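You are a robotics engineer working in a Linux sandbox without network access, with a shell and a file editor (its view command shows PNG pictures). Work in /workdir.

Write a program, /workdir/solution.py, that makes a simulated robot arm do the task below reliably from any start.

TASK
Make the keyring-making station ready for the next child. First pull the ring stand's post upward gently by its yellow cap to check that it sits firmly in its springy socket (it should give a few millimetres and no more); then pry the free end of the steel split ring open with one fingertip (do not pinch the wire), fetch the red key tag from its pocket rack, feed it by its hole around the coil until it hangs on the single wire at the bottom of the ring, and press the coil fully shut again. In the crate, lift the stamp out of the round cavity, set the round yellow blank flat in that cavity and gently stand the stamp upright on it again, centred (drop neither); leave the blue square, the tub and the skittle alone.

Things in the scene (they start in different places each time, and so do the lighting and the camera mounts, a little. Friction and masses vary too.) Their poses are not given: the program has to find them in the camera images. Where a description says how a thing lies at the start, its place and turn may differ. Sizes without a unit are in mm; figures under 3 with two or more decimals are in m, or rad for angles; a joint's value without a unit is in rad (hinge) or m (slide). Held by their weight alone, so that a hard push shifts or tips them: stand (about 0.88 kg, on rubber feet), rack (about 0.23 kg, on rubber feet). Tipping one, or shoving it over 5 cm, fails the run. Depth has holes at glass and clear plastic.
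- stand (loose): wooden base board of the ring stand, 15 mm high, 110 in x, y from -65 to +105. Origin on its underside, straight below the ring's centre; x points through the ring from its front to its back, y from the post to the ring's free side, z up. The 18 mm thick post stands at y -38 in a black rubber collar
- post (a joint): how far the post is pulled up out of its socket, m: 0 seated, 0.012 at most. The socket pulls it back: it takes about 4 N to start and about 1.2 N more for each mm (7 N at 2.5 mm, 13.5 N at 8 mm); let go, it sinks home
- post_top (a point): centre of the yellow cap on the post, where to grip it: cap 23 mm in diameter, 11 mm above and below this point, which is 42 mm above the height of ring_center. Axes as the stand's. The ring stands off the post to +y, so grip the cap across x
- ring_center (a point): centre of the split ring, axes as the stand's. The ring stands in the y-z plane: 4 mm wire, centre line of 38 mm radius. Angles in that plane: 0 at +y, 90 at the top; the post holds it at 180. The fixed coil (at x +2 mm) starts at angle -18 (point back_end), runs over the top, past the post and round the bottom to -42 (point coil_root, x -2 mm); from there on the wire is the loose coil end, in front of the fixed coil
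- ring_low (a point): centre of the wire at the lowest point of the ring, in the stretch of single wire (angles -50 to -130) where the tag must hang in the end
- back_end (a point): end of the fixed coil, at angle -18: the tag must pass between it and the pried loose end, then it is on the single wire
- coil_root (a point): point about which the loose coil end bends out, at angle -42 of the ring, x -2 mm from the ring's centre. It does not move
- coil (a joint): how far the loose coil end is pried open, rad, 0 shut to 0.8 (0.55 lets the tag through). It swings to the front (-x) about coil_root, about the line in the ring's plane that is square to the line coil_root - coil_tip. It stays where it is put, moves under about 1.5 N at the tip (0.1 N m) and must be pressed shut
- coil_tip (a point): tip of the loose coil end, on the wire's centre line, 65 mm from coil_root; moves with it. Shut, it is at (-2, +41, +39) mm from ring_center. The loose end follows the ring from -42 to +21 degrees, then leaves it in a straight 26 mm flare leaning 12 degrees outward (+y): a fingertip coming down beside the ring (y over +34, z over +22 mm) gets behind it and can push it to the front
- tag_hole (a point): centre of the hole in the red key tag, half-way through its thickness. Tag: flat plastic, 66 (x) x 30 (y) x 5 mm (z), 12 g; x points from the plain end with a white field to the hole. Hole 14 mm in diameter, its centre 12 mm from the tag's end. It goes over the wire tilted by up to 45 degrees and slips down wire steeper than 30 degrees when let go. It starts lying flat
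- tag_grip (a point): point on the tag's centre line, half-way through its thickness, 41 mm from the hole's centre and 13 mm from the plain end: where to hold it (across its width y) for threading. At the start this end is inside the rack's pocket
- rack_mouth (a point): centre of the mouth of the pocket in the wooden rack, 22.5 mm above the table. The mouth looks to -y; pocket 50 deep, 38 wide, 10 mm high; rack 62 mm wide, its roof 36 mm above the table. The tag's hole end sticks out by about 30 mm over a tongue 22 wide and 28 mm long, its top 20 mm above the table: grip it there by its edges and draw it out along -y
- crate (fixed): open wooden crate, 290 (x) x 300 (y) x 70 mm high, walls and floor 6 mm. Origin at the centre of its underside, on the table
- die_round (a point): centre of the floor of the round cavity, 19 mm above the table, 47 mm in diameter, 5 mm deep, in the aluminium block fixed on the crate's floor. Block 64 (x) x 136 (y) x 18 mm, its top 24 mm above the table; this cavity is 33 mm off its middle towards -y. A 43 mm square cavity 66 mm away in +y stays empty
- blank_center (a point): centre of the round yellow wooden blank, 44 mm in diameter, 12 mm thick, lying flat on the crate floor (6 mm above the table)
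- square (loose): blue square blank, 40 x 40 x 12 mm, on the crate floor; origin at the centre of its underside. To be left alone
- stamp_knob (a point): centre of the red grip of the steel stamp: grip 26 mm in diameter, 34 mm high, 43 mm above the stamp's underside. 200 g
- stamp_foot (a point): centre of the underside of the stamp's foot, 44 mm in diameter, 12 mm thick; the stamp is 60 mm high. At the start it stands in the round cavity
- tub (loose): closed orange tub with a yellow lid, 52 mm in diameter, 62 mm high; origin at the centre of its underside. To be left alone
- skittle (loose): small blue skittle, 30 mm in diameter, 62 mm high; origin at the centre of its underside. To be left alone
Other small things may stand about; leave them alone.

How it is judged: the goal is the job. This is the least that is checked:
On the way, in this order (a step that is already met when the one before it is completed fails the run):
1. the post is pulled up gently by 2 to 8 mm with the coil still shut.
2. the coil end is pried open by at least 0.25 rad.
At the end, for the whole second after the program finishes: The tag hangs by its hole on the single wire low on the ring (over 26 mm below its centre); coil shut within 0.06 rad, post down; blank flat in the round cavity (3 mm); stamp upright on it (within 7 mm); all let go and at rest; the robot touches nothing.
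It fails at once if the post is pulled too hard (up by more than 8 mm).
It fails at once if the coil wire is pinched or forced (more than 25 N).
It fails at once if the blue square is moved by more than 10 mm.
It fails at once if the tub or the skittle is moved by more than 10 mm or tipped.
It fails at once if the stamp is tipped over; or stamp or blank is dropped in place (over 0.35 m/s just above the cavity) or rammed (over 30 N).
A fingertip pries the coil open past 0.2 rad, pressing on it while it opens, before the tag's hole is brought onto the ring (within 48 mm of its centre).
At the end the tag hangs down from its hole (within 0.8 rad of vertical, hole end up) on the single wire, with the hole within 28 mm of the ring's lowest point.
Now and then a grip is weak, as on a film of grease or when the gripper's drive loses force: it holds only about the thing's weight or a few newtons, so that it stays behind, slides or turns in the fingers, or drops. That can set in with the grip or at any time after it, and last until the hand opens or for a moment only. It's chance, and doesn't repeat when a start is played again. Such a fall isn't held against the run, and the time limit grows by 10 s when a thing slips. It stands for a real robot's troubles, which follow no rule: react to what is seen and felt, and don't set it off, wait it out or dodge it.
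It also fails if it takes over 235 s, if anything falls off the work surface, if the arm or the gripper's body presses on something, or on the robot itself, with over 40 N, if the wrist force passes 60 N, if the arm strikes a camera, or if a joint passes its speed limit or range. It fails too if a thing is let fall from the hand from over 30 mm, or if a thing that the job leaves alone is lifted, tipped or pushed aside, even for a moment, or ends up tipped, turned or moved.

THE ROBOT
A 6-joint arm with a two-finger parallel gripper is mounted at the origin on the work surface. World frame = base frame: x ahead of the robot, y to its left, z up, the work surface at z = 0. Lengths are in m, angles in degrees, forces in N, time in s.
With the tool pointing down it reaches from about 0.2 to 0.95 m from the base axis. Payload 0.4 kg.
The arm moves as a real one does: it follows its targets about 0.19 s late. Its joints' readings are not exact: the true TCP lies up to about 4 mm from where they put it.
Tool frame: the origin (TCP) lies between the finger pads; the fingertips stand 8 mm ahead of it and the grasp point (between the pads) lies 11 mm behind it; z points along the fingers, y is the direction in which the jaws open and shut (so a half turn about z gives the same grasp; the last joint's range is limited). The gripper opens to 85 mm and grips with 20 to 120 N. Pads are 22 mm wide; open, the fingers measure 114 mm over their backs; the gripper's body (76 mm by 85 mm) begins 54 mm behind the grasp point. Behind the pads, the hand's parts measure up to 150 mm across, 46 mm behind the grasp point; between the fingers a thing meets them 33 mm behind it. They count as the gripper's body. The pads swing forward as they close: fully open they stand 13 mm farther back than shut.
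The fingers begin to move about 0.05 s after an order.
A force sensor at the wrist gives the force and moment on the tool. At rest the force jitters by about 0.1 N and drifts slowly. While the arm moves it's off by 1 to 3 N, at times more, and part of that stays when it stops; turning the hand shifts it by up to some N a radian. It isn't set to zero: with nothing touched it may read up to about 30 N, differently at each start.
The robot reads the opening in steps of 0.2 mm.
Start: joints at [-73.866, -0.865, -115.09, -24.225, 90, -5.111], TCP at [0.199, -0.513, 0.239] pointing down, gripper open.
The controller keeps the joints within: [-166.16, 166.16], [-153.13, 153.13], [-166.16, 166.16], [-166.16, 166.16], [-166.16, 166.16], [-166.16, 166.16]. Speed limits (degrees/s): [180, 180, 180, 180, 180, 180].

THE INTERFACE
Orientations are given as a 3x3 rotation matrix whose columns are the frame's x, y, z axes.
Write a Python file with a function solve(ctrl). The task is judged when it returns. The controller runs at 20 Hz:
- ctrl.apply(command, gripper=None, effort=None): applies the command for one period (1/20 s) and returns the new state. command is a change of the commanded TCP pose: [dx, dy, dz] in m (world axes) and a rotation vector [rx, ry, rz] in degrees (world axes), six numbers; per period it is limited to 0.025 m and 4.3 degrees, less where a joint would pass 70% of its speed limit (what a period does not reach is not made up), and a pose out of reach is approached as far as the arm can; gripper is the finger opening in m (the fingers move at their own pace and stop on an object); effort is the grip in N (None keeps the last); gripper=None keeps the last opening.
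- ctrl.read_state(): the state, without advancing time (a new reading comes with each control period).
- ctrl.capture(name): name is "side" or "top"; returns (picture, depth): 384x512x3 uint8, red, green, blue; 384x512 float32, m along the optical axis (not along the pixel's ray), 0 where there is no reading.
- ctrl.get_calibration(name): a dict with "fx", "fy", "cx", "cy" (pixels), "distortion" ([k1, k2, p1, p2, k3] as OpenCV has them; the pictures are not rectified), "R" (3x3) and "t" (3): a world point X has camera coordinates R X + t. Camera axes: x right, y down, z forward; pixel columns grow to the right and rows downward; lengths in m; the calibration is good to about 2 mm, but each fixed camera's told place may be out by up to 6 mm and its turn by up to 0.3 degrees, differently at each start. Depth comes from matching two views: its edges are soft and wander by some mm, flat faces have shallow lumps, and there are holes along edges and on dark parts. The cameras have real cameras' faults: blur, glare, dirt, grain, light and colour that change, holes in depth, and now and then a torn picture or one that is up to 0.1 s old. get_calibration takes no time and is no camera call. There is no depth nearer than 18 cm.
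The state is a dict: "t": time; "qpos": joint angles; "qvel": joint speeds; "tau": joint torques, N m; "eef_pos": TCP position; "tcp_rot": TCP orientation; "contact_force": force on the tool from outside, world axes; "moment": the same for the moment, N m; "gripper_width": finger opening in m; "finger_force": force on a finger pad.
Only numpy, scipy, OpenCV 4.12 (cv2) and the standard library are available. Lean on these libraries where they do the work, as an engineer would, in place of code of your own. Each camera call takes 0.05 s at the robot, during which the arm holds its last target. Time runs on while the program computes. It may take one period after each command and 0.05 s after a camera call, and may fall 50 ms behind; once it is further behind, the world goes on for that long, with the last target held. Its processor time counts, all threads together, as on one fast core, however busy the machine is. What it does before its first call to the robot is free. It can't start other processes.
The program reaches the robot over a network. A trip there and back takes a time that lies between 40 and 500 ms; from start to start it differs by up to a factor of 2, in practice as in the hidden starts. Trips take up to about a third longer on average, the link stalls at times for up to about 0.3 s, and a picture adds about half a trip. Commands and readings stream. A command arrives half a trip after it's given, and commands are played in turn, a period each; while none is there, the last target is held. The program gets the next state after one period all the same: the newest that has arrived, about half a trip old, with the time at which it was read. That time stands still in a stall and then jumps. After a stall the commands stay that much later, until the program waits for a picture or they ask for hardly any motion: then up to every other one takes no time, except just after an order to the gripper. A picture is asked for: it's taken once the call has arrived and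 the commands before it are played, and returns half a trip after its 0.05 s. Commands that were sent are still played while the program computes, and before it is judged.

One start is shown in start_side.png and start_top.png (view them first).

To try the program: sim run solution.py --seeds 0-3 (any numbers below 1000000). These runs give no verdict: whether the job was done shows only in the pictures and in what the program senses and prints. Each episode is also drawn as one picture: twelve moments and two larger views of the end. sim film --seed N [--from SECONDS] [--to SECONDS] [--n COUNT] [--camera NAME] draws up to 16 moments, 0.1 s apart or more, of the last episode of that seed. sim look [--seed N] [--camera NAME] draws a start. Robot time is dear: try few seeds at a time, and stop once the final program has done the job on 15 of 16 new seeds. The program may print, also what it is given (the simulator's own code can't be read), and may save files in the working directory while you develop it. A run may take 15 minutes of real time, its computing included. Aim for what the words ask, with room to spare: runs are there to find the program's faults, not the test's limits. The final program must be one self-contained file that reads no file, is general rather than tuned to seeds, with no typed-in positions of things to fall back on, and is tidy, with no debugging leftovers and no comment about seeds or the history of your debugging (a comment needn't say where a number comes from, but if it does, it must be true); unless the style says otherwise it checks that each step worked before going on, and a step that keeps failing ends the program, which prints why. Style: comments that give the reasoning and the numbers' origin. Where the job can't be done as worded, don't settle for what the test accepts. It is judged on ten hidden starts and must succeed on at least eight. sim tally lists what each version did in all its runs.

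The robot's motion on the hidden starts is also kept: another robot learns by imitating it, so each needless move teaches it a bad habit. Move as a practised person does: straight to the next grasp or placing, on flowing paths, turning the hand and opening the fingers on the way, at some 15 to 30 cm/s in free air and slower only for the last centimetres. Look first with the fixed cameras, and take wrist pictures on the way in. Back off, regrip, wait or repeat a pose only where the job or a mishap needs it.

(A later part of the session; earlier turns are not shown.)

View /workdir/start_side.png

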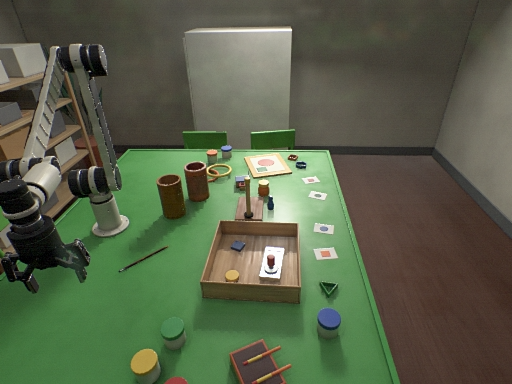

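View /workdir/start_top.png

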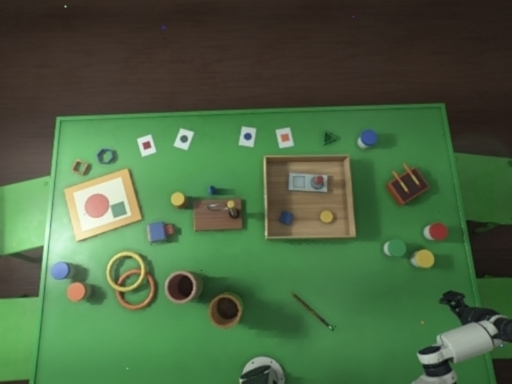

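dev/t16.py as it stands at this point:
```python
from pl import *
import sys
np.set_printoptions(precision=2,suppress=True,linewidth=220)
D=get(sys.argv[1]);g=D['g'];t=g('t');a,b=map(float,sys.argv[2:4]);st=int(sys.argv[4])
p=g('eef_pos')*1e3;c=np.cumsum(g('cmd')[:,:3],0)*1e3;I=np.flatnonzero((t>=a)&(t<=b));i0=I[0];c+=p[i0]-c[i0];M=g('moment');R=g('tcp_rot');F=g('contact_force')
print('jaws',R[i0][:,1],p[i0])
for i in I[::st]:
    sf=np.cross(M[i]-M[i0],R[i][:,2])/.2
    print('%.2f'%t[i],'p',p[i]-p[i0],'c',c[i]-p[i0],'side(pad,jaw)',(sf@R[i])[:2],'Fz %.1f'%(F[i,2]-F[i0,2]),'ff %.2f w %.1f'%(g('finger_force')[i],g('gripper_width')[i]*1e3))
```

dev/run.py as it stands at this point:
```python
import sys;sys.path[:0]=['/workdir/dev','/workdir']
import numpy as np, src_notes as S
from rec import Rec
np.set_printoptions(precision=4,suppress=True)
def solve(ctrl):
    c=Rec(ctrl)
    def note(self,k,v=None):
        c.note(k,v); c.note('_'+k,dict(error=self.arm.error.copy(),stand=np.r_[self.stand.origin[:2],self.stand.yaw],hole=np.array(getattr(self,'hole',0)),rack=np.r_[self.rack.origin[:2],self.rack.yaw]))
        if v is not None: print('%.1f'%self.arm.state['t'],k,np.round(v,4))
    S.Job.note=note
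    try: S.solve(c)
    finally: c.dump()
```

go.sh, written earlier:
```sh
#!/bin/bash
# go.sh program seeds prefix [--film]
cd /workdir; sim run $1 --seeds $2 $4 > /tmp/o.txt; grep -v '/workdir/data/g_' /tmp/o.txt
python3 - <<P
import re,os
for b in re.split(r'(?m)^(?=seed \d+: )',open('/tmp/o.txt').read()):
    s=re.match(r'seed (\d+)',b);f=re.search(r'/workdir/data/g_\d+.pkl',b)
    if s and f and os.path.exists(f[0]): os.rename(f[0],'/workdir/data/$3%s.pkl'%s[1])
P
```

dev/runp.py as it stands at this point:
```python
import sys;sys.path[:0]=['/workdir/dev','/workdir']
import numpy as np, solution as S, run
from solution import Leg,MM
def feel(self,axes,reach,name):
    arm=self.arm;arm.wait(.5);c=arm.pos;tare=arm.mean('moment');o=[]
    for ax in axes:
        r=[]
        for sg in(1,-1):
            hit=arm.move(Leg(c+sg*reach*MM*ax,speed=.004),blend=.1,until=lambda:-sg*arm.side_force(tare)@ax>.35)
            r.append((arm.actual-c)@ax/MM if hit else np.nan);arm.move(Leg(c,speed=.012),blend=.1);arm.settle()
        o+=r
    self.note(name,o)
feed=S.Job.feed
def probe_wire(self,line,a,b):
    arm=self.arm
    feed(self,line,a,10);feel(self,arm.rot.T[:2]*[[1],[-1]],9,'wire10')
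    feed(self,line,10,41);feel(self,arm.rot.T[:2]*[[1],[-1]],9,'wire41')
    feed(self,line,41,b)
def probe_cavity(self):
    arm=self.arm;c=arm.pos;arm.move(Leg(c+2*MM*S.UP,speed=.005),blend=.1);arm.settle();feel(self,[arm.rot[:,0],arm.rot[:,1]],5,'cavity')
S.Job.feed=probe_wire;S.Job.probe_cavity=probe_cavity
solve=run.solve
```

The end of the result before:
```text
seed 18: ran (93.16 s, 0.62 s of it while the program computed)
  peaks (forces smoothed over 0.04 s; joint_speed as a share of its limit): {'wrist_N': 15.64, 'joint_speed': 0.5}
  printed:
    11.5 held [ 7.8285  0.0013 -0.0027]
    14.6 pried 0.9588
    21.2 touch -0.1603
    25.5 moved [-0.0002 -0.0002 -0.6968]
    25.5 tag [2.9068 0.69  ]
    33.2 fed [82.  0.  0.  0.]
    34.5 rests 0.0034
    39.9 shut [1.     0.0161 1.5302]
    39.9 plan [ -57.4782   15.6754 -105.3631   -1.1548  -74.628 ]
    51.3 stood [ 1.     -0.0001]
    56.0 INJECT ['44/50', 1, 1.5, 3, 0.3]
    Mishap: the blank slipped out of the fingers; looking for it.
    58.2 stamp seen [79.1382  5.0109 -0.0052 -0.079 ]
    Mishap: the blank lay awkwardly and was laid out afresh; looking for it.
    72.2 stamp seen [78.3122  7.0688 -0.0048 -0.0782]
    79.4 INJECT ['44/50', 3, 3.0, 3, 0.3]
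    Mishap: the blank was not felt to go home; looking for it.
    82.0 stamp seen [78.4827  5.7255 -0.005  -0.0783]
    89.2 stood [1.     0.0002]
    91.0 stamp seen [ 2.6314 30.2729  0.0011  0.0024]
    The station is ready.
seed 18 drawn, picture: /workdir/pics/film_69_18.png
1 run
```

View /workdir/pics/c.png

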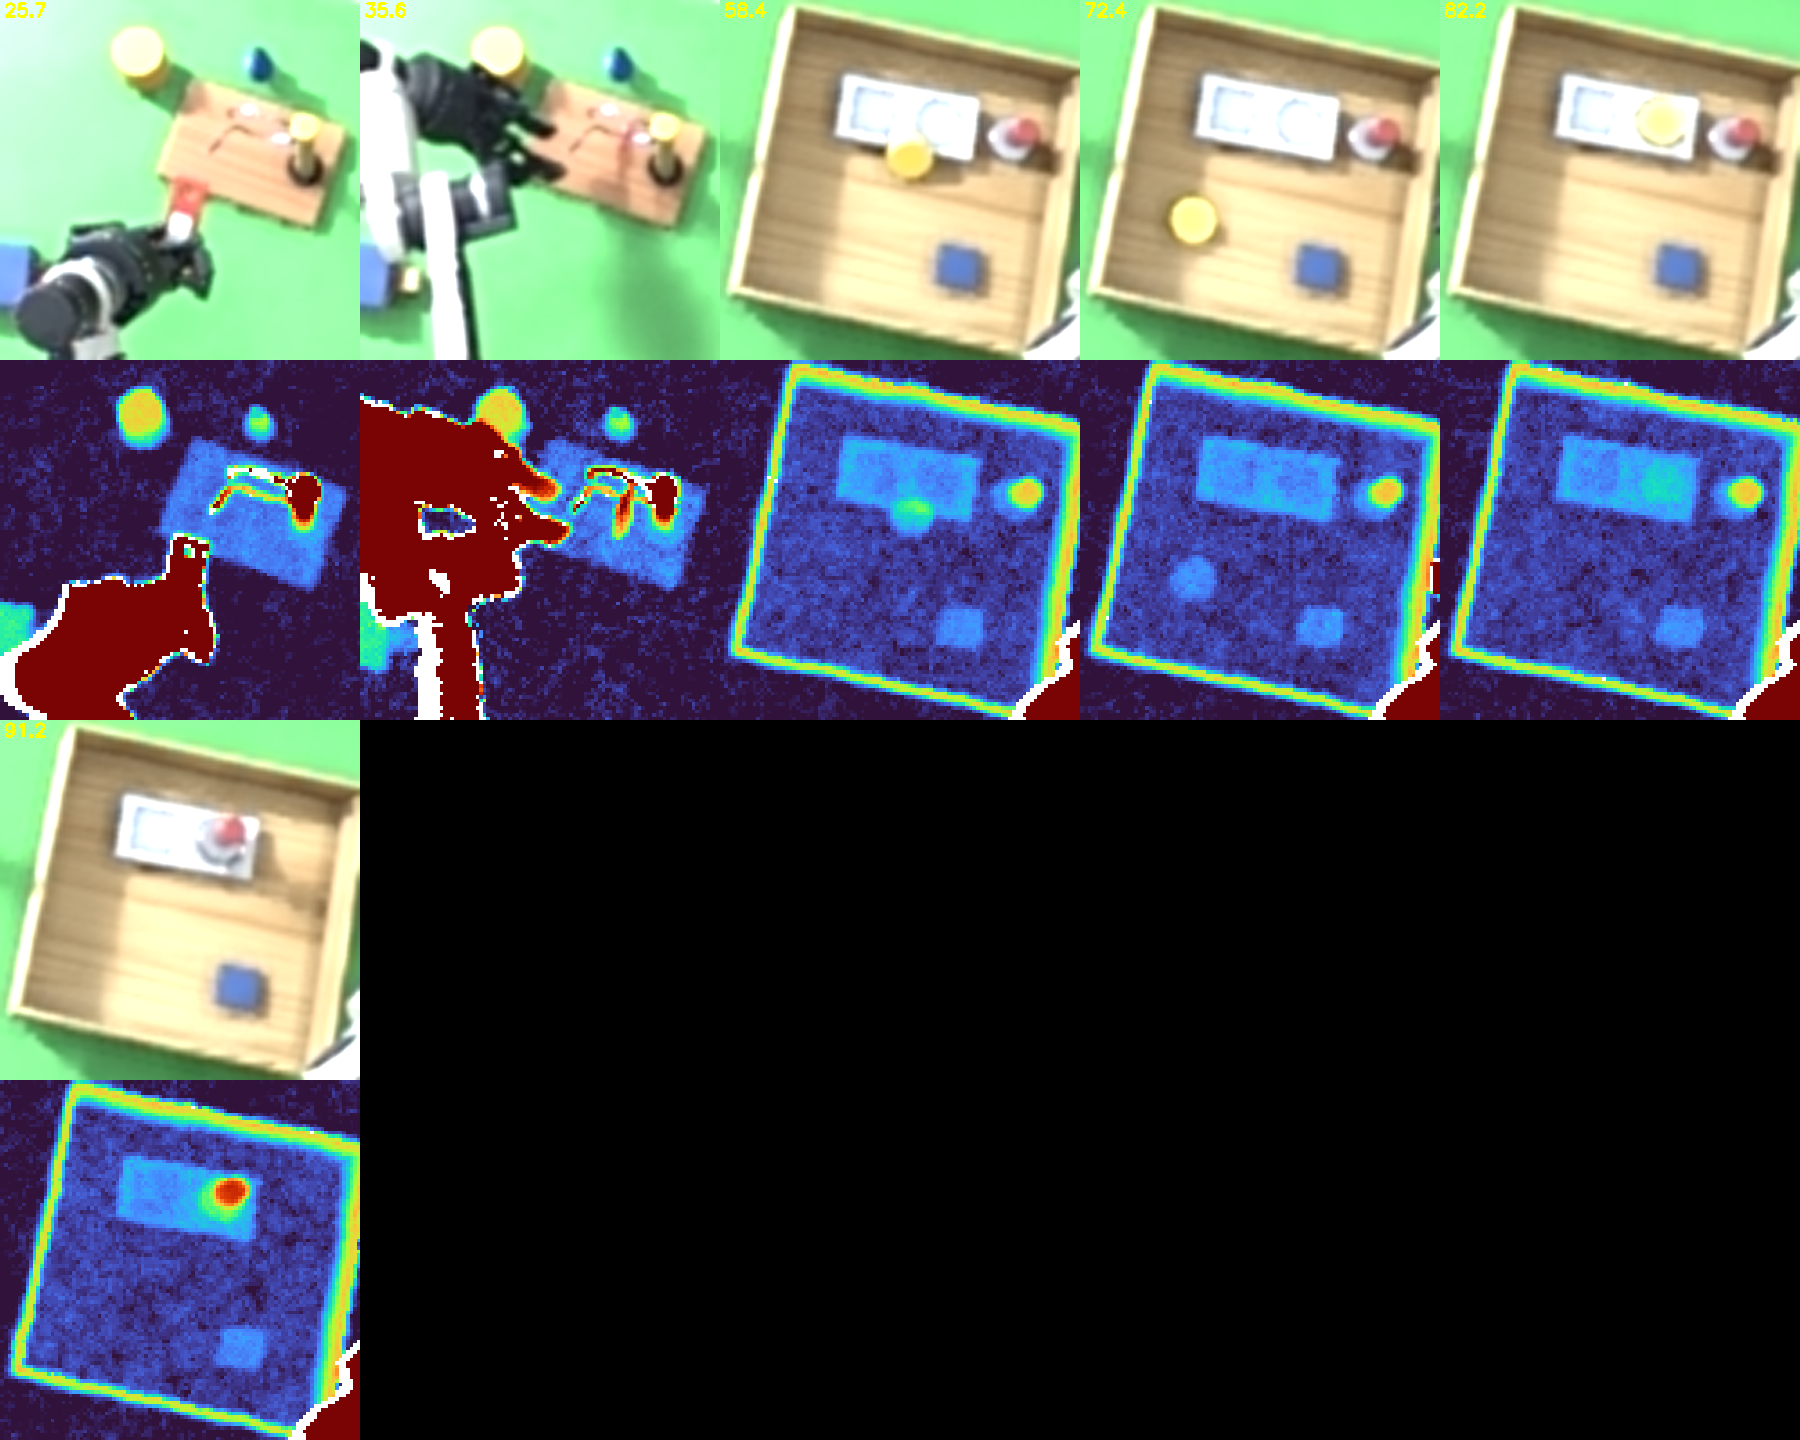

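```bash
cd /workdir; diff solution.py dev/src_notes.py | grep '^[<>]' | grep -v 'self.note(' ; grep -n -i "seed\|debug\|note\|open(" solution.py | grep -v "arm.open\|def open"; python3 - <<'E'
import ast,re
s=open('/workdir/solution.py').read();t=ast.parse(s)
names=set()
for n in ast.walk(t):
    if isinstance(n,(ast.FunctionDef,ast.ClassDef)): names.add(n.name)
    if isinstance(n,ast.Name) and isinstance(n.ctx,ast.Store): names.add(n.id)
    if isinstance(n,ast.alias): names.add(n.asname or n.name)
print('used once:',[n for n in names if len(re.findall(r'\b%s\b'%n,s))<2],len(s.splitlines()))
E
sed -n '/def load_die/,/def reach_into_crate/p' solution.py; md5sum solution.py; sim run solution.py --seeds 200-203
```

```text
> 
>     def note(self, *a):
>         pass
used once: ['solve'] 1335
    def load_die(self):
        """Returns the last look, which shows the stamp standing on the blank.
        A thing's place is given as (x and y, height of its underside)."""
        arm, cavity = self.arm, self.die.origin[:2]
        view, stamp, blank = self.scene, (cavity, CAVITY), self.blank
        yaw = self.stand.yaw - np.pi / 2
        first_xy, first_level = find_stamp(view, self.crate)    # later looks are compared with this one
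        arm.way_out.append(Leg(np.r_[self.stand.at(-8, -80, 0)[:2], CLEAR_OF_POST * MM]))
        for _ in range(ROUNDS):
            solid = view.near(self.crate.origin, 260) & (view.smooth > 13) & (abs(view.z - 60) < 47)
            self.in_the_way = view.points[solid & ~(view.near(stamp[0], 30) & (view.z > stamp[1] + 8))]
            try:
                if blank[1] != CAVITY:
                    yaw, park = self.plan_crate(blank, stamp)
                    if park is not None:
                        self.move_stamp(stamp, park, yaw)
                        stamp = park
                    if blank[1] != FLOOR:
                        self.lay_blank(blank, yaw)
                        raise Mishap("the blank lay awkwardly and was laid out afresh")
                    self.seat_blank(blank, yaw)
                    blank = cavity, CAVITY
                self.move_stamp(stamp, (cavity, ON_BLANK), yaw)
            except Mishap as what:
                print(f"Mishap: {what}; looking for it.")
            view = self.look_from(self.crate.at(-20, -170, 0), 150)
            xy, level = find_stamp(view, self.crate)
            xy, level = xy + cavity - first_xy, level + CAVITY - first_level
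            off_centre = np.linalg.norm(xy - cavity) / MM
            if blank[1] == CAVITY and off_centre < 5 and abs(level - ON_BLANK) < 3.5:
                return view
            if off_centre < 12 and level > ON_BLANK + 3.5:
                blank = cavity, BLOCK_TOP       # hidden under the stamp, it is riding on the rim
            elif off_centre > 40 or blank[1] != CAVITY:
                blank = find_blank(view, self.crate, self.die)
            stamp = xy, min(RESTS, key=lambda rest: abs(rest - level))
        raise Stuck("the blank and the stamp could not be put in place")

    def room(self, place, hold, yaw):
        """The least gap round the open hand when it is about to grip what stands at `place`."""
        (xy, level), points = place, self.in_the_way
        others = (np.linalg.norm(points[:, :2] - xy, axis=1) > 29 * MM) & (points[:, 2] > (level + 10) * MM)
        return hand_gap(points[others], xy, level + hold.tips, yaw, hold.opening)

    def roomy_yaw(self, room):
        """The turn of the hand that has most `room`, up to an ample 12 mm, for the least turning."""
        start = self.stand.yaw - np.pi / 2
        return start + max(np.radians(np.arange(-45, 121, 15)), key=lambda t: min(room(start + t), 12) - 2 * abs(t))

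    def plan_crate(self, blank, stamp):
        """The turn of the hand for the blank, and where the stamp is to stand meanwhile (None: where it is)."""
        cavity = self.die.origin[:2]
        goal = (cavity, CAVITY) if blank[1] == FLOOR else self.blank
        # A blank that leans on the block can only be gripped with the jaws along that side of the block.
        x, y, _ = self.die.local(np.r_[blank[0], 0])
        side = self.die.yaw if abs(x) - 32 > abs(y - 33) - 68 else self.die.yaw + np.pi / 2
        leans = blank[1] != FLOOR and outside(BLOCK[0], x, y) > -3

        def room(yaw):
            if leans and abs(np.sin(yaw - side)) > 0.14:
                return -100
            return min(self.room(blank, BLANK_HOLD, yaw), self.room(goal, BLANK_HOLD, yaw))

        def to_stamp(spot, yaw):
            """The gap between a stamp at `spot` and the hand that carries the blank."""
            knob = np.array([[*spot, (FLOOR + 60) * MM]])
            return min(hand_gap(knob, p, 12, yaw, BLANK_HOLD.opening) for p in np.linspace(blank[0], goal[0], 6)) - 22

        yaw = self.roomy_yaw(room)
        if stamp[1] == FLOOR:
            turned = self.roomy_yaw(lambda yaw: min(room(yaw), to_stamp(stamp[0], yaw)))
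            if to_stamp(stamp[0], turned) > 3 and room(turned) >= min(room(yaw), 3):
                return turned, None
        spots = self.crate.at([(x, y, 0) for x in range(-108, 109, 6) for y in range(-114, 115, 6)])[:, :2]
        foot_room = cKDTree(self.in_the_way[:, :2]).query(spots)[0] / MM - 22
        way = np.linalg.norm(spots - cavity, axis=1) / MM
        # The nearest spot with room; 1 mm of room, up to 12, is worth 15 mm of way.
        best, least = None, np.inf
        for k in np.argsort(way):
            if foot_room[k] > 4 and way[k] - 15 * min(foot_room[k], 12) < least:
                gap = min(foot_room[k], to_stamp(spots[k], yaw), self.room((spots[k], FLOOR), STAMP_HOLD, yaw), 12)
                if way[k] - 15 * gap < least:
                    best, least = spots[k], way[k] - 15 * gap
        if best is None:
            raise Stuck("the crate has no room to stand the stamp in")
        return yaw, (best, FLOOR)

    def reach_into_crate(self, place, hold, yaw):
cdb3c29be109ac232e92615fb85ac106  solution.py
seed 200: ran (68.78 s, 0.16 s of it while the program computed)
  peaks (forces smoothed over 0.04 s; joint_speed as a share of its limit): {'wrist_N': 14.4, 'joint_speed': 0.44}
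  printed:
    The station is ready.
seed 201: ran (88.23 s, 0.15 s of it while the program computed)
  peaks (forces smoothed over 0.04 s; joint_speed as a share of its limit): {'wrist_N': 10.82, 'joint_speed': 0.51}
  printed:
    Mishap: the tag slipped in the fingers; looking for it.
    Mishap: the tag slipped in the fingers; looking for it.
    The station is ready.
seed 202: ran (67.42 s, 0.17 s of it while the program computed)
  peaks (forces smoothed over 0.04 s; joint_speed as a share of its limit): {'wrist_N': 16.53, 'joint_speed': 0.48}
  printed:
    The station is ready.
seed 203: ran (69.17 s, 0.14 s of it while the program computed)
  peaks (forces smoothed over 0.04 s; joint_speed as a share of its limit): {'wrist_N': 14.73, 'joint_speed': 0.48}
  printed:
    The station is ready.
seed 200 drawn, picture: /workdir/pics/film_73_200.png
seed 201 drawn, picture: /workdir/pics/film_73_201.png
seed 202 drawn, picture: /workdir/pics/film_73_202.png
seed 203 drawn, picture: /workdir/pics/film_73_203.png
4 run
```

```bash
cd /workdir; cat > dev/ends.py <<'E'
import sys,glob,cv2,numpy as np
rows=[]
for sd in sys.argv[1:]:
    f=sorted(glob.glob('/workdir/pics/film_*_%s.png'%sd))[-1];im=cv2.imread(f)
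    top=im[675+130:675+330,170:470];side=im[675+160:675+360,600+200:600+400]
    r=np.hstack([cv2.resize(x,None,fx=1.9,fy=1.9,interpolation=cv2.INTER_CUBIC) for x in(top,side)]);cv2.putText(r,sd,(4,18),0,.7,(0,255,255),2);rows.append(r)
rows+=[rows[0]*0]*(len(rows)%2)
cv2.imwrite('/workdir/pics/e.png',np.vstack([np.hstack(rows[i:i+2]) for i in range(0,len(rows),2)]))
E
python3 dev/ends.py 200 201 202 203; sim film --seed 201 --from 15 --to 36 --n 16 --camera top
```

View /workdir/pics/e.png

```text
picture: /workdir/pics/part_0_201.png
```

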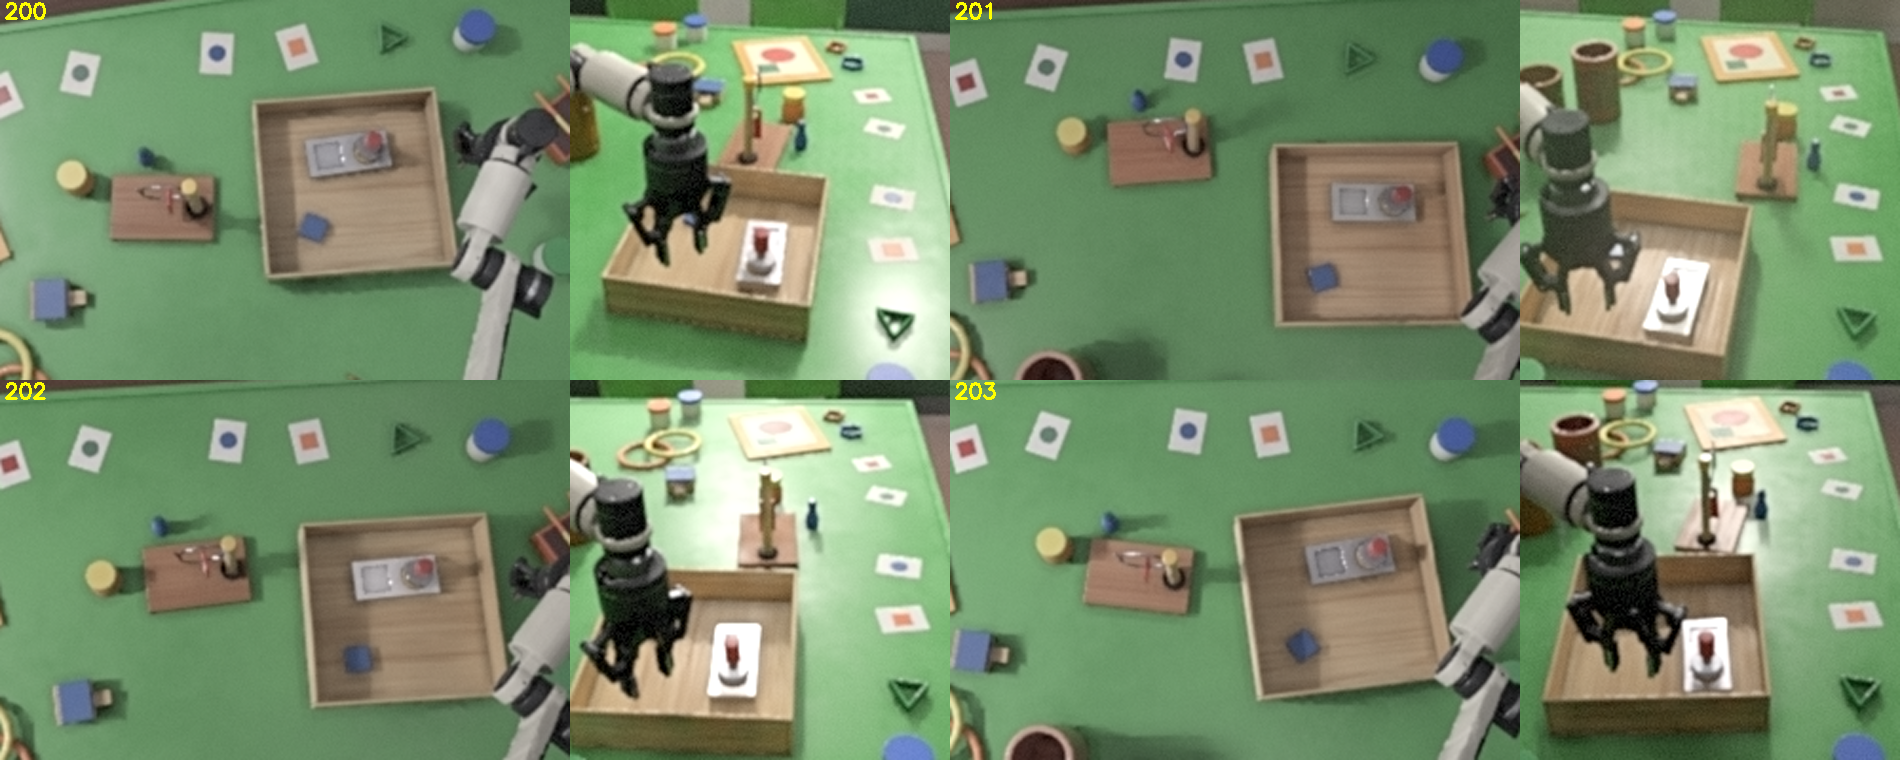

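View /workdir/pics/part_0_201.png

```bash
cd /workdir; sim run solution.py --seeds 204-207 | grep -v drawn
```

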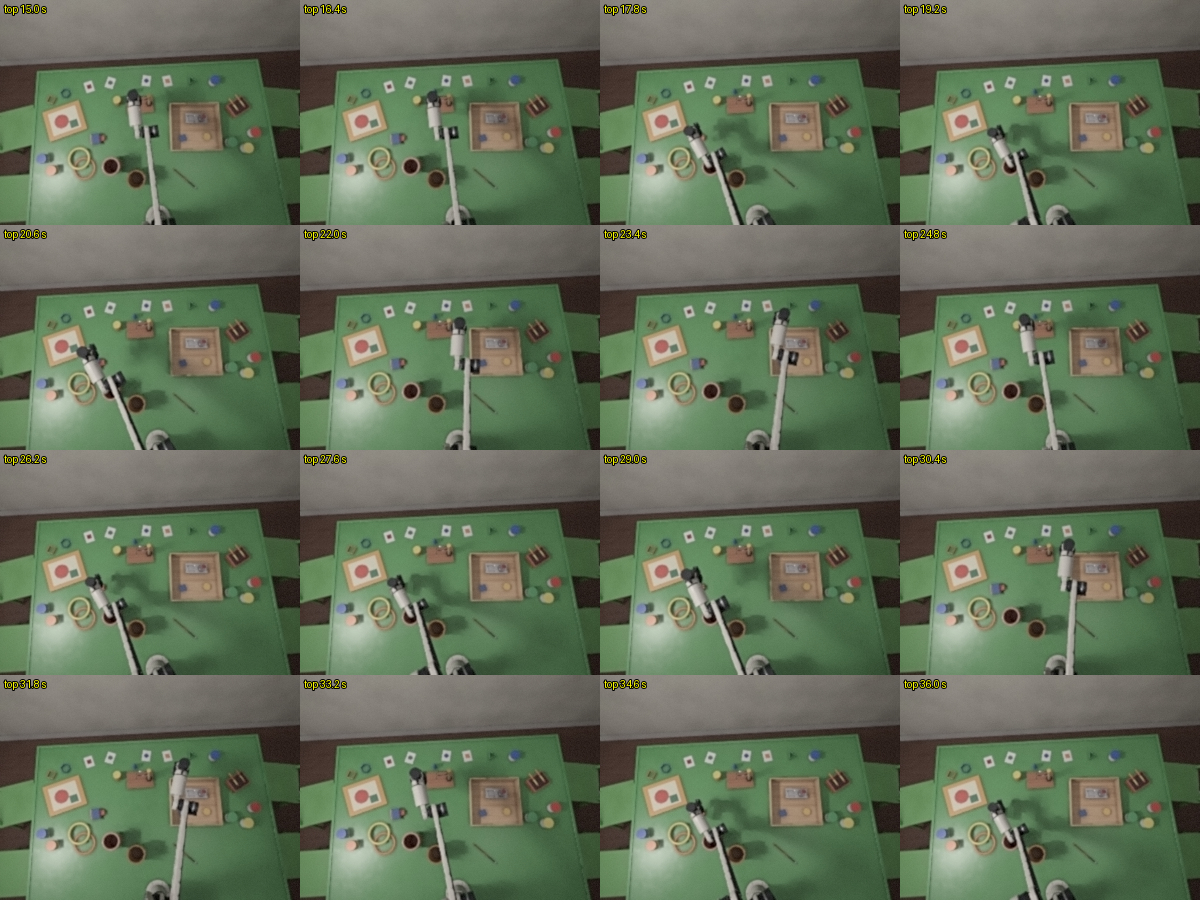

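```text
seed 204: ran (72.43 s, 0.17 s of it while the program computed)
  peaks (forces smoothed over 0.04 s; joint_speed as a share of its limit): {'wrist_N': 13.15, 'joint_speed': 0.44}
  printed:
    The grip on the blank gave way at lift-off; gripping it anew.
    The station is ready.
seed 205: ran (68.98 s, 0.16 s of it while the program computed)
  peaks (forces smoothed over 0.04 s; joint_speed as a share of its limit): {'wrist_N': 10.6, 'joint_speed': 0.48}
  printed:
    The station is ready.
seed 206: ran (72.18 s, 0.17 s of it while the program computed)
  peaks (forces smoothed over 0.04 s; joint_speed as a share of its limit): {'wrist_N': 11.59, 'joint_speed': 0.41}
  printed:
    The grip on the tag gave way at lift-off; gripping it anew.
    The station is ready.
seed 207: ran (76.18 s, 0.16 s of it while the program computed)
  peaks (forces smoothed over 0.04 s; joint_speed as a share of its limit): {'wrist_N': 13.78, 'joint_speed': 0.47}
  printed:
    Mishap: the tag slipped in the fingers; looking for it.
    The station is ready.
4 run
```

```bash
cd /workdir/dev; python3 t16.py f18 17.3 19 1 | cut -c1-150; cat > runs.py <<'E'
import sys;sys.path[:0]=['/workdir/dev','/workdir']
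import run as R
def stop(j): raise R.S.Stuck('enough')
def solve(ctrl):
    R.S.Job.thread_tag=stop;R.solve(ctrl)
E
./go.sh dev/runs.py 201 q | grep -v drawn;  ./go.sh dev/runs.py 207 q | grep -v drawn
```

```text
jaws [-1.   -0.04 -0.  ] [461.98 283.32  24.06]
17.34 p [0. 0. 0.] c [ 0.  0. -0.] side(pad,jaw) [0. 0.] Fz 0.0 ff 0.00 w 42.0
17.39 p [ 0.02 -0.09 -0.05] c [ 0.  0. -0.] side(pad,jaw) [-0.1   0.07] Fz 0.0 ff 0.00 w 42.0
17.44 p [ 0.01 -0.16 -0.1 ] c [ 0.  0. -0.] side(pad,jaw) [-0.04 -0.02] Fz -0.0 ff 0.00 w 42.0
17.49 p [ 0.02 -0.16 -0.12] c [ 0.  0. -0.] side(pad,jaw) [-0.09 -0.03] Fz -0.1 ff 0.00 w 42.0
17.54 p [ 0.04 -0.19 -0.12] c [ 0.  0. -0.] side(pad,jaw) [-0.04 -0.06] Fz 0.3 ff 0.00 w 39.6
17.59 p [ 0.02 -0.24 -0.16] c [ 0.  0. -0.] side(pad,jaw) [ 0.05 -0.03] Fz -0.0 ff 0.04 w 32.4
17.64 p [ 0.38 -0.04  0.15] c [ 0.  0. -0.] side(pad,jaw) [-0.31 -0.63] Fz 0.6 ff 30.61 w 28.8
17.69 p [ 0.25 -0.11  0.04] c [ 0.  0. -0.] side(pad,jaw) [-0.13 -0.03] Fz 1.5 ff 30.75 w 28.8
17.74 p [ 0.23 -0.08  0.05] c [ 0.  0. -0.] side(pad,jaw) [-0.05  0.12] Fz 1.6 ff 30.75 w 28.8
17.79 p [ 0.22 -0.14 -0.  ] c [ 0.   -0.05  0.01] side(pad,jaw) [0.   0.31] Fz 1.7 ff 30.77 w 28.8
17.84 p [ 0.16 -0.08 -0.02] c [ 0.01 -0.28  0.06] side(pad,jaw) [-0.05 -0.  ] Fz 0.9 ff 30.62 w 28.8
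17.89 p [ 0.15 -0.07  0.01] c [ 0.03 -0.86  0.16] side(pad,jaw) [-0.07 -0.08] Fz -0.0 ff 19.38 w 29.3
17.94 p [ 0.14 -0.14 -0.05] c [ 0.08 -1.98  0.33] side(pad,jaw) [-0.03 -0.01] Fz 0.2 ff 15.40 w 29.4
17.99 p [ 0.11 -0.11 -0.08] c [ 0.15 -3.78  0.54] side(pad,jaw) [-0.05  0.05] Fz 0.0 ff 13.85 w 29.4
18.04 p [ 0.06 -0.15 -0.12] c [ 0.15 -3.78  0.54] side(pad,jaw) [-0.15 -0.15] Fz 0.7 ff 13.56 w 29.4
18.09 p [ 0.02 -0.34 -0.19] c [ 0.15 -3.78  0.54] side(pad,jaw) [-0.65 -0.05] Fz 1.6 ff 13.45 w 29.6
18.14 p [-0.06 -1.28 -0.59] c [ 0.15 -3.78  0.54] side(pad,jaw) [-0.09 -0.06] Fz 1.2 ff 0.00 w 32.0
18.19 p [-0.36 -2.53 -1.19] c [ 0.15 -3.78  0.54] side(pad,jaw) [-0.01  0.05] Fz 0.2 ff 0.00 w 39.1
18.24 p [-0.39 -3.56 -1.54] c [ 0.15 -3.78  0.54] side(pad,jaw) [0.02 0.05] Fz 0.2 ff 0.00 w 42.0
18.29 p [-0.17 -4.33 -1.45] c [ 0.15 -3.78  0.88] side(pad,jaw) [-0.05  0.07] Fz 0.2 ff 0.00 w 42.0
18.34 p [ 0.2  -4.99 -1.23] c [ 0.15 -3.78  2.41] side(pad,jaw) [0.01 0.01] Fz -0.2 ff 0.00 w 42.0
18.39 p [ 0.61 -5.57 -0.96] c [ 0.15 -3.78  6.11] side(pad,jaw) [-0.03 -0.08] Fz -0.3 ff 0.00 w 42.0
18.44 p [ 0.97 -6.13 -0.64] c [ 0.15 -3.78 12.61] side(pad,jaw) [-0.1   0.06] Fz -0.5 ff 0.00 w 42.0
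18.49 p [ 0.75 -5.17  0.03] c [ 0.15 -3.78 21.91] side(pad,jaw) [-0.11  0.05] Fz -0.1 ff 0.00 w 42.0
18.54 p [ 0.66 -5.14  1.17] c [ 0.15 -3.78 33.38] side(pad,jaw) [-0.09 -0.04] Fz -0.3 ff 0.00 w 42.0
18.59 p [ 0.3 -5.3  3.3] c [ 0.15 -3.78 46.04] side(pad,jaw) [-0.04 -0.01] Fz -0.9 ff 0.00 w 42.0
18.64 p [-0.07 -5.71  7.19] c [ 0.15 -3.78 59.04] side(pad,jaw) [-0.07  0.07] Fz -0.9 ff 0.00 w 42.0
18.69 p [-0.8  -6.17 12.97] c [ 0.15 -3.78 72.04] side(pad,jaw) [-0.04  0.02] Fz -1.2 ff 0.00 w 42.0
18.74 p [-1.52 -6.39 20.75] c [ 0.15 -3.78 85.04] side(pad,jaw) [0.12 0.1 ] Fz -1.5 ff 0.00 w 42.0
18.79 p [-1.62 -6.36 30.64] c [ 0.15 -3.78 98.04] side(pad,jaw) [-0.04  0.04] Fz -1.1 ff 0.00 w 42.0
18.84 p [-1.38 -6.19 42.04] c [  0.15  -3.78 111.04] side(pad,jaw) [-0.02  0.09] Fz -1.5 ff 0.00 w 42.0
18.89 p [-1.09 -6.01 54.23] c [  0.15  -3.78 124.04] side(pad,jaw) [0.   0.04] Fz -1.6 ff 0.00 w 42.0
18.94 p [-0.91 -5.88 66.74] c [  0.15  -3.78 137.04] side(pad,jaw) [0.   0.02] Fz -0.6 ff 0.00 w 42.0
18.99 p [-0.76 -5.79 79.48] c [  0.17  -3.93 149.88] side(pad,jaw) [-0.02 -0.08] Fz 0.3 ff 0.00 w 42.0
seed 201: ran (26.28 s, 0.18 s of it while the program computed)
  peaks (forces smoothed over 0.04 s; joint_speed as a share of its limit): {'wrist_N': 11.46, 'joint_speed': 0.21}
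  printed:
    12.7 held [ 7.4915  0.0013 -0.003 ]
    16.1 pried 0.9404
    23.4 touch -0.9216
    Stopped: enough.
1 run
seed 207: ran (24.25 s, 0.18 s of it while the program computed)
  peaks (forces smoothed over 0.04 s; joint_speed as a share of its limit): {'wrist_N': 14.21, 'joint_speed': 0.35}
  printed:
    11.4 held [ 7.6115  0.0014 -0.0027]
    14.7 pried 0.9382
    21.4 touch -0.3009
    Stopped: enough.
1 run
```

```bash
cd /workdir; sim run solution.py --seeds 208-211 | grep -v drawn; python3 dev/ends.py 204 205 206 207 208 209 210 211
```

View /workdir/pics/e.png

```text
seed 208: ran (77.55 s, 0.15 s of it while the program computed)
  peaks (forces smoothed over 0.04 s; joint_speed as a share of its limit): {'wrist_N': 14.36, 'joint_speed': 0.49}
  printed:
    Mishap: the tag slipped in the fingers; looking for it.
    The grip on the stamp gave way at lift-off; gripping it anew.
    The station is ready.
seed 209: ran (79.79 s, 0.12 s of it while the program computed)
  peaks (forces smoothed over 0.04 s; joint_speed as a share of its limit): {'wrist_N': 15.45, 'joint_speed': 0.47}
  printed:
    Mishap: the tag slipped in the fingers; looking for it.
    The station is ready.
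seed 210: ran (70.9 s, 0.15 s of it while the program computed)
  peaks (forces smoothed over 0.04 s; joint_speed as a share of its limit): {'wrist_N': 13.02, 'joint_speed': 0.5}
  printed:
    The station is ready.
seed 211: ran (69.76 s, 0.15 s of it while the program computed)
  peaks (forces smoothed over 0.04 s; joint_speed as a share of its limit): {'wrist_N': 14.25, 'joint_speed': 0.52}
  printed:
    The grip on the blank gave way at lift-off; gripping it anew.
    The station is ready.
4 run
```

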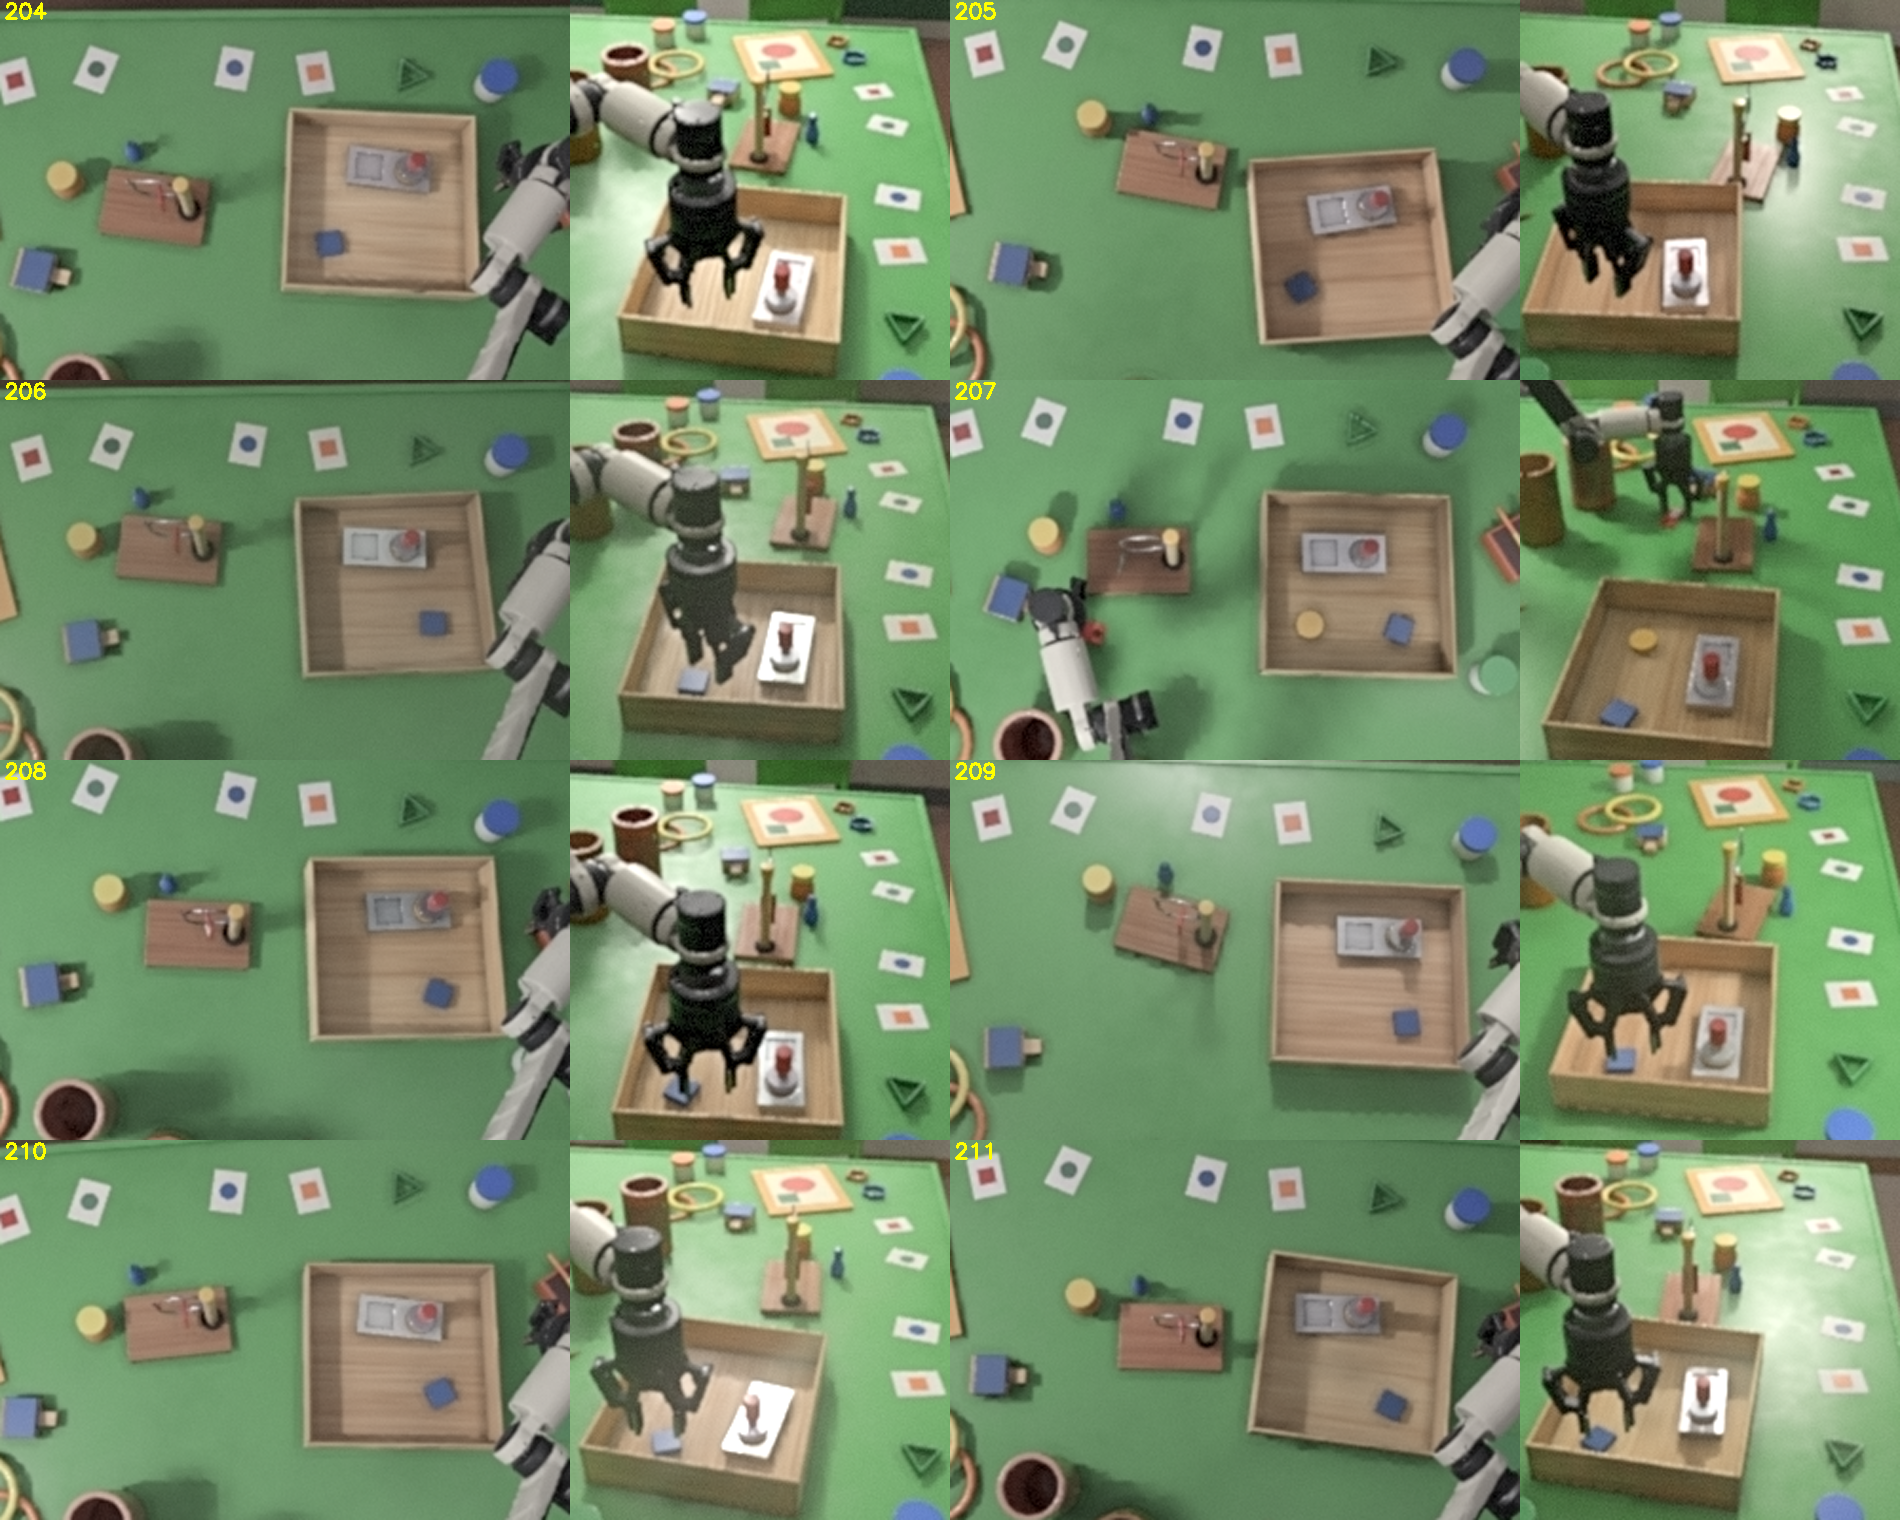

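```bash
cd /workdir; ls -tr pics/film_*_207.png; sim run solution.py --seeds 212-215 | grep -v drawn; sed -i "s/%sd))\[-1\]/%sd))[0]/" dev/ends.py; python3 dev/ends.py 207 212 213 214 215; sim tally | tail -4; md5sum solution.py
```

View /workdir/pics/e.png

```text
pics/film_77_207.png
pics/film_79_207.png
seed 212: ran (70.39 s, 0.16 s of it while the program computed)
  peaks (forces smoothed over 0.04 s; joint_speed as a share of its limit): {'wrist_N': 13.51, 'joint_speed': 0.48}
  printed:
    The station is ready.
seed 213: ran (71.41 s, 0.16 s of it while the program computed)
  peaks (forces smoothed over 0.04 s; joint_speed as a share of its limit): {'wrist_N': 11.37, 'joint_speed': 0.45}
  printed:
    The grip on the tag gave way at lift-off; gripping it anew.
    The station is ready.
seed 214: ran (68.62 s, 0.16 s of it while the program computed)
  peaks (forces smoothed over 0.04 s; joint_speed as a share of its limit): {'wrist_N': 13.64, 'joint_speed': 0.51}
  printed:
    The station is ready.
seed 215: ran (69.17 s, 0.15 s of it while the program computed)
  peaks (forces smoothed over 0.04 s; joint_speed as a share of its limit): {'wrist_N': 12.44, 'joint_speed': 0.48}
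  printed:
    The grip on the stamp gave way at lift-off; gripping it anew.
    The station is ready.
4 run
version 11, dev/grab2.py: 24 runs, on seeds 100-123; peak wrist force 0 N, highest fall 0 mm, largest shift of a thing to be left alone 0 mm
version 12, dev/runf.py: 3 runs, on seeds 17-18; peak wrist force 42 N, highest fall 91 mm, largest shift of a thing to be left alone 0 mm
version 13, solution.py as it stands: 16 runs, on seeds 200-215; peak wrist force 16 N, highest fall 1 mm, largest shift of a thing to be left alone 0 mm
version 14, dev/runs.py: 2 runs, on seeds 201,207; peak wrist force 14 N, highest fall 0 mm, largest shift of a thing to be left alone 0 mm
cdb3c29be109ac232e92615fb85ac106  solution.py
```

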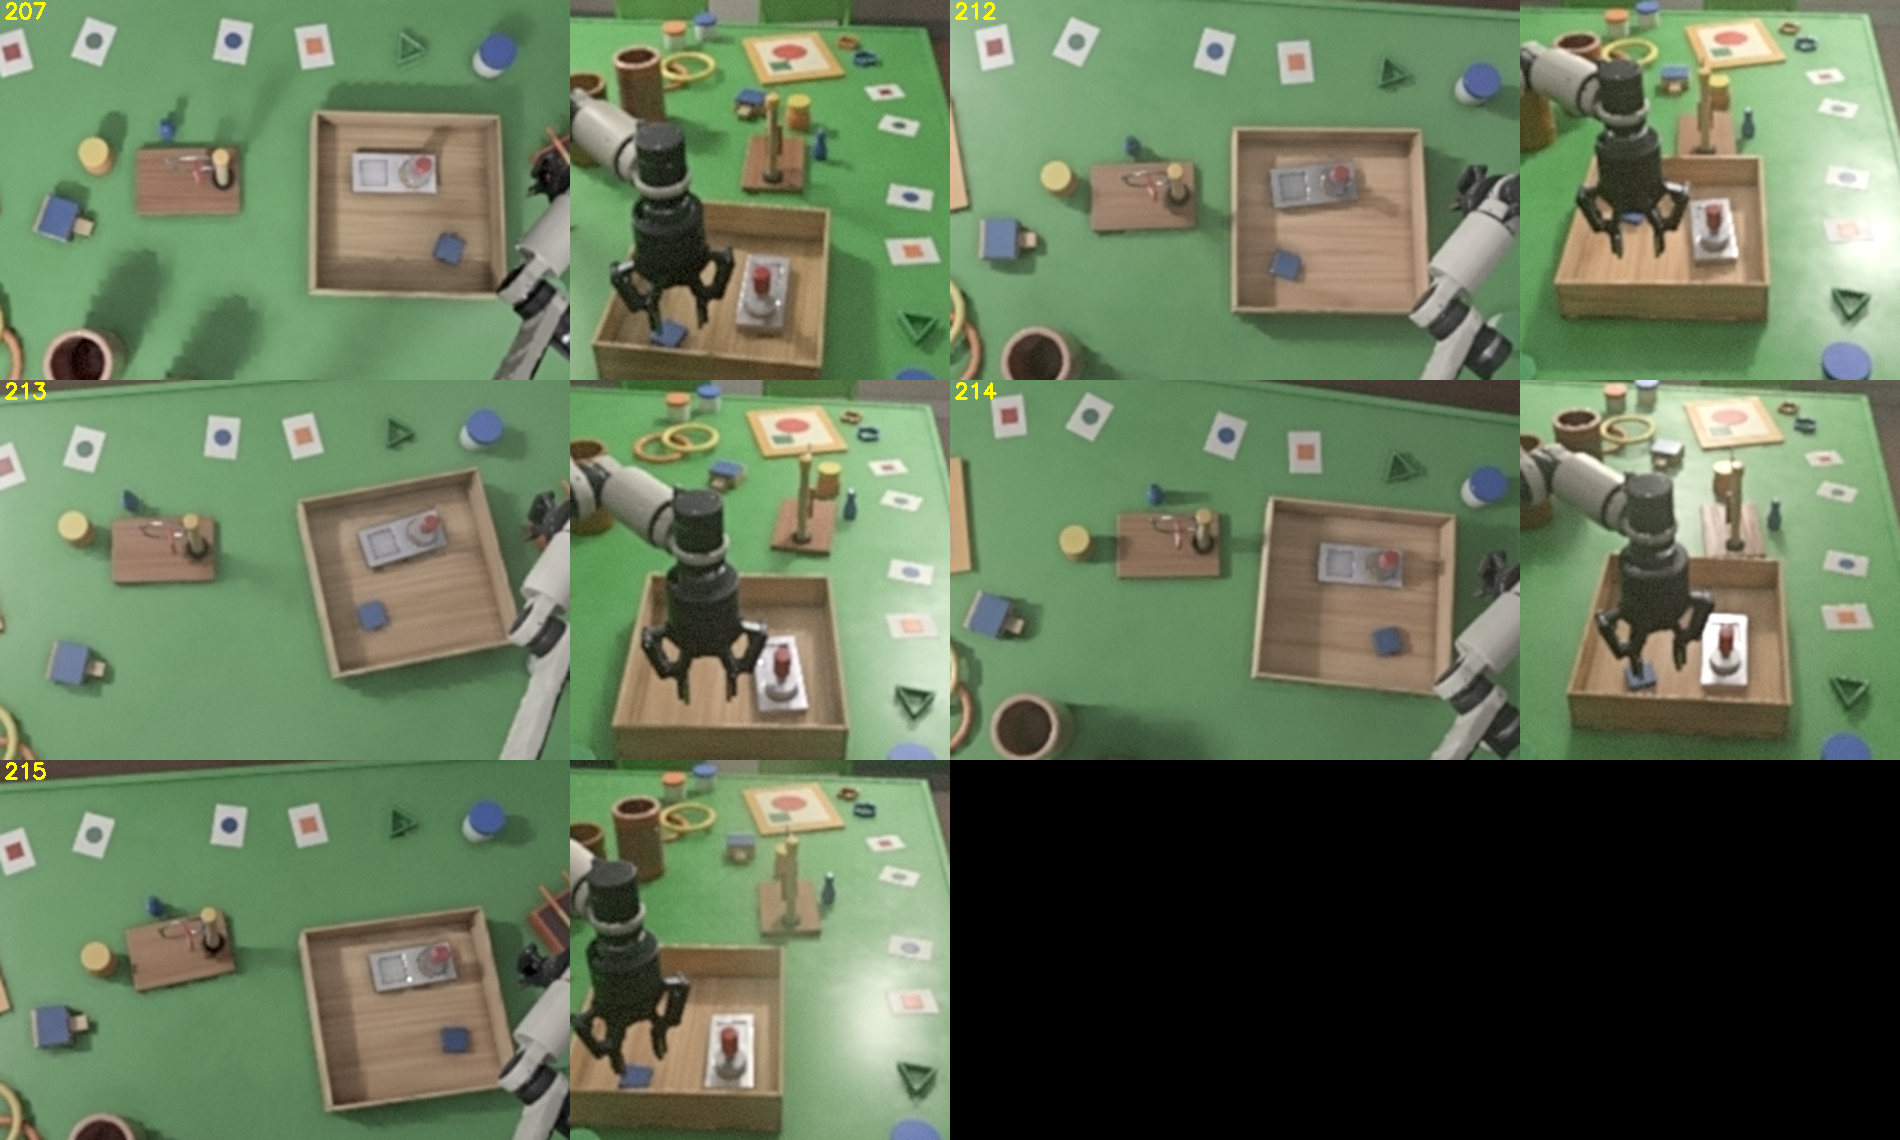

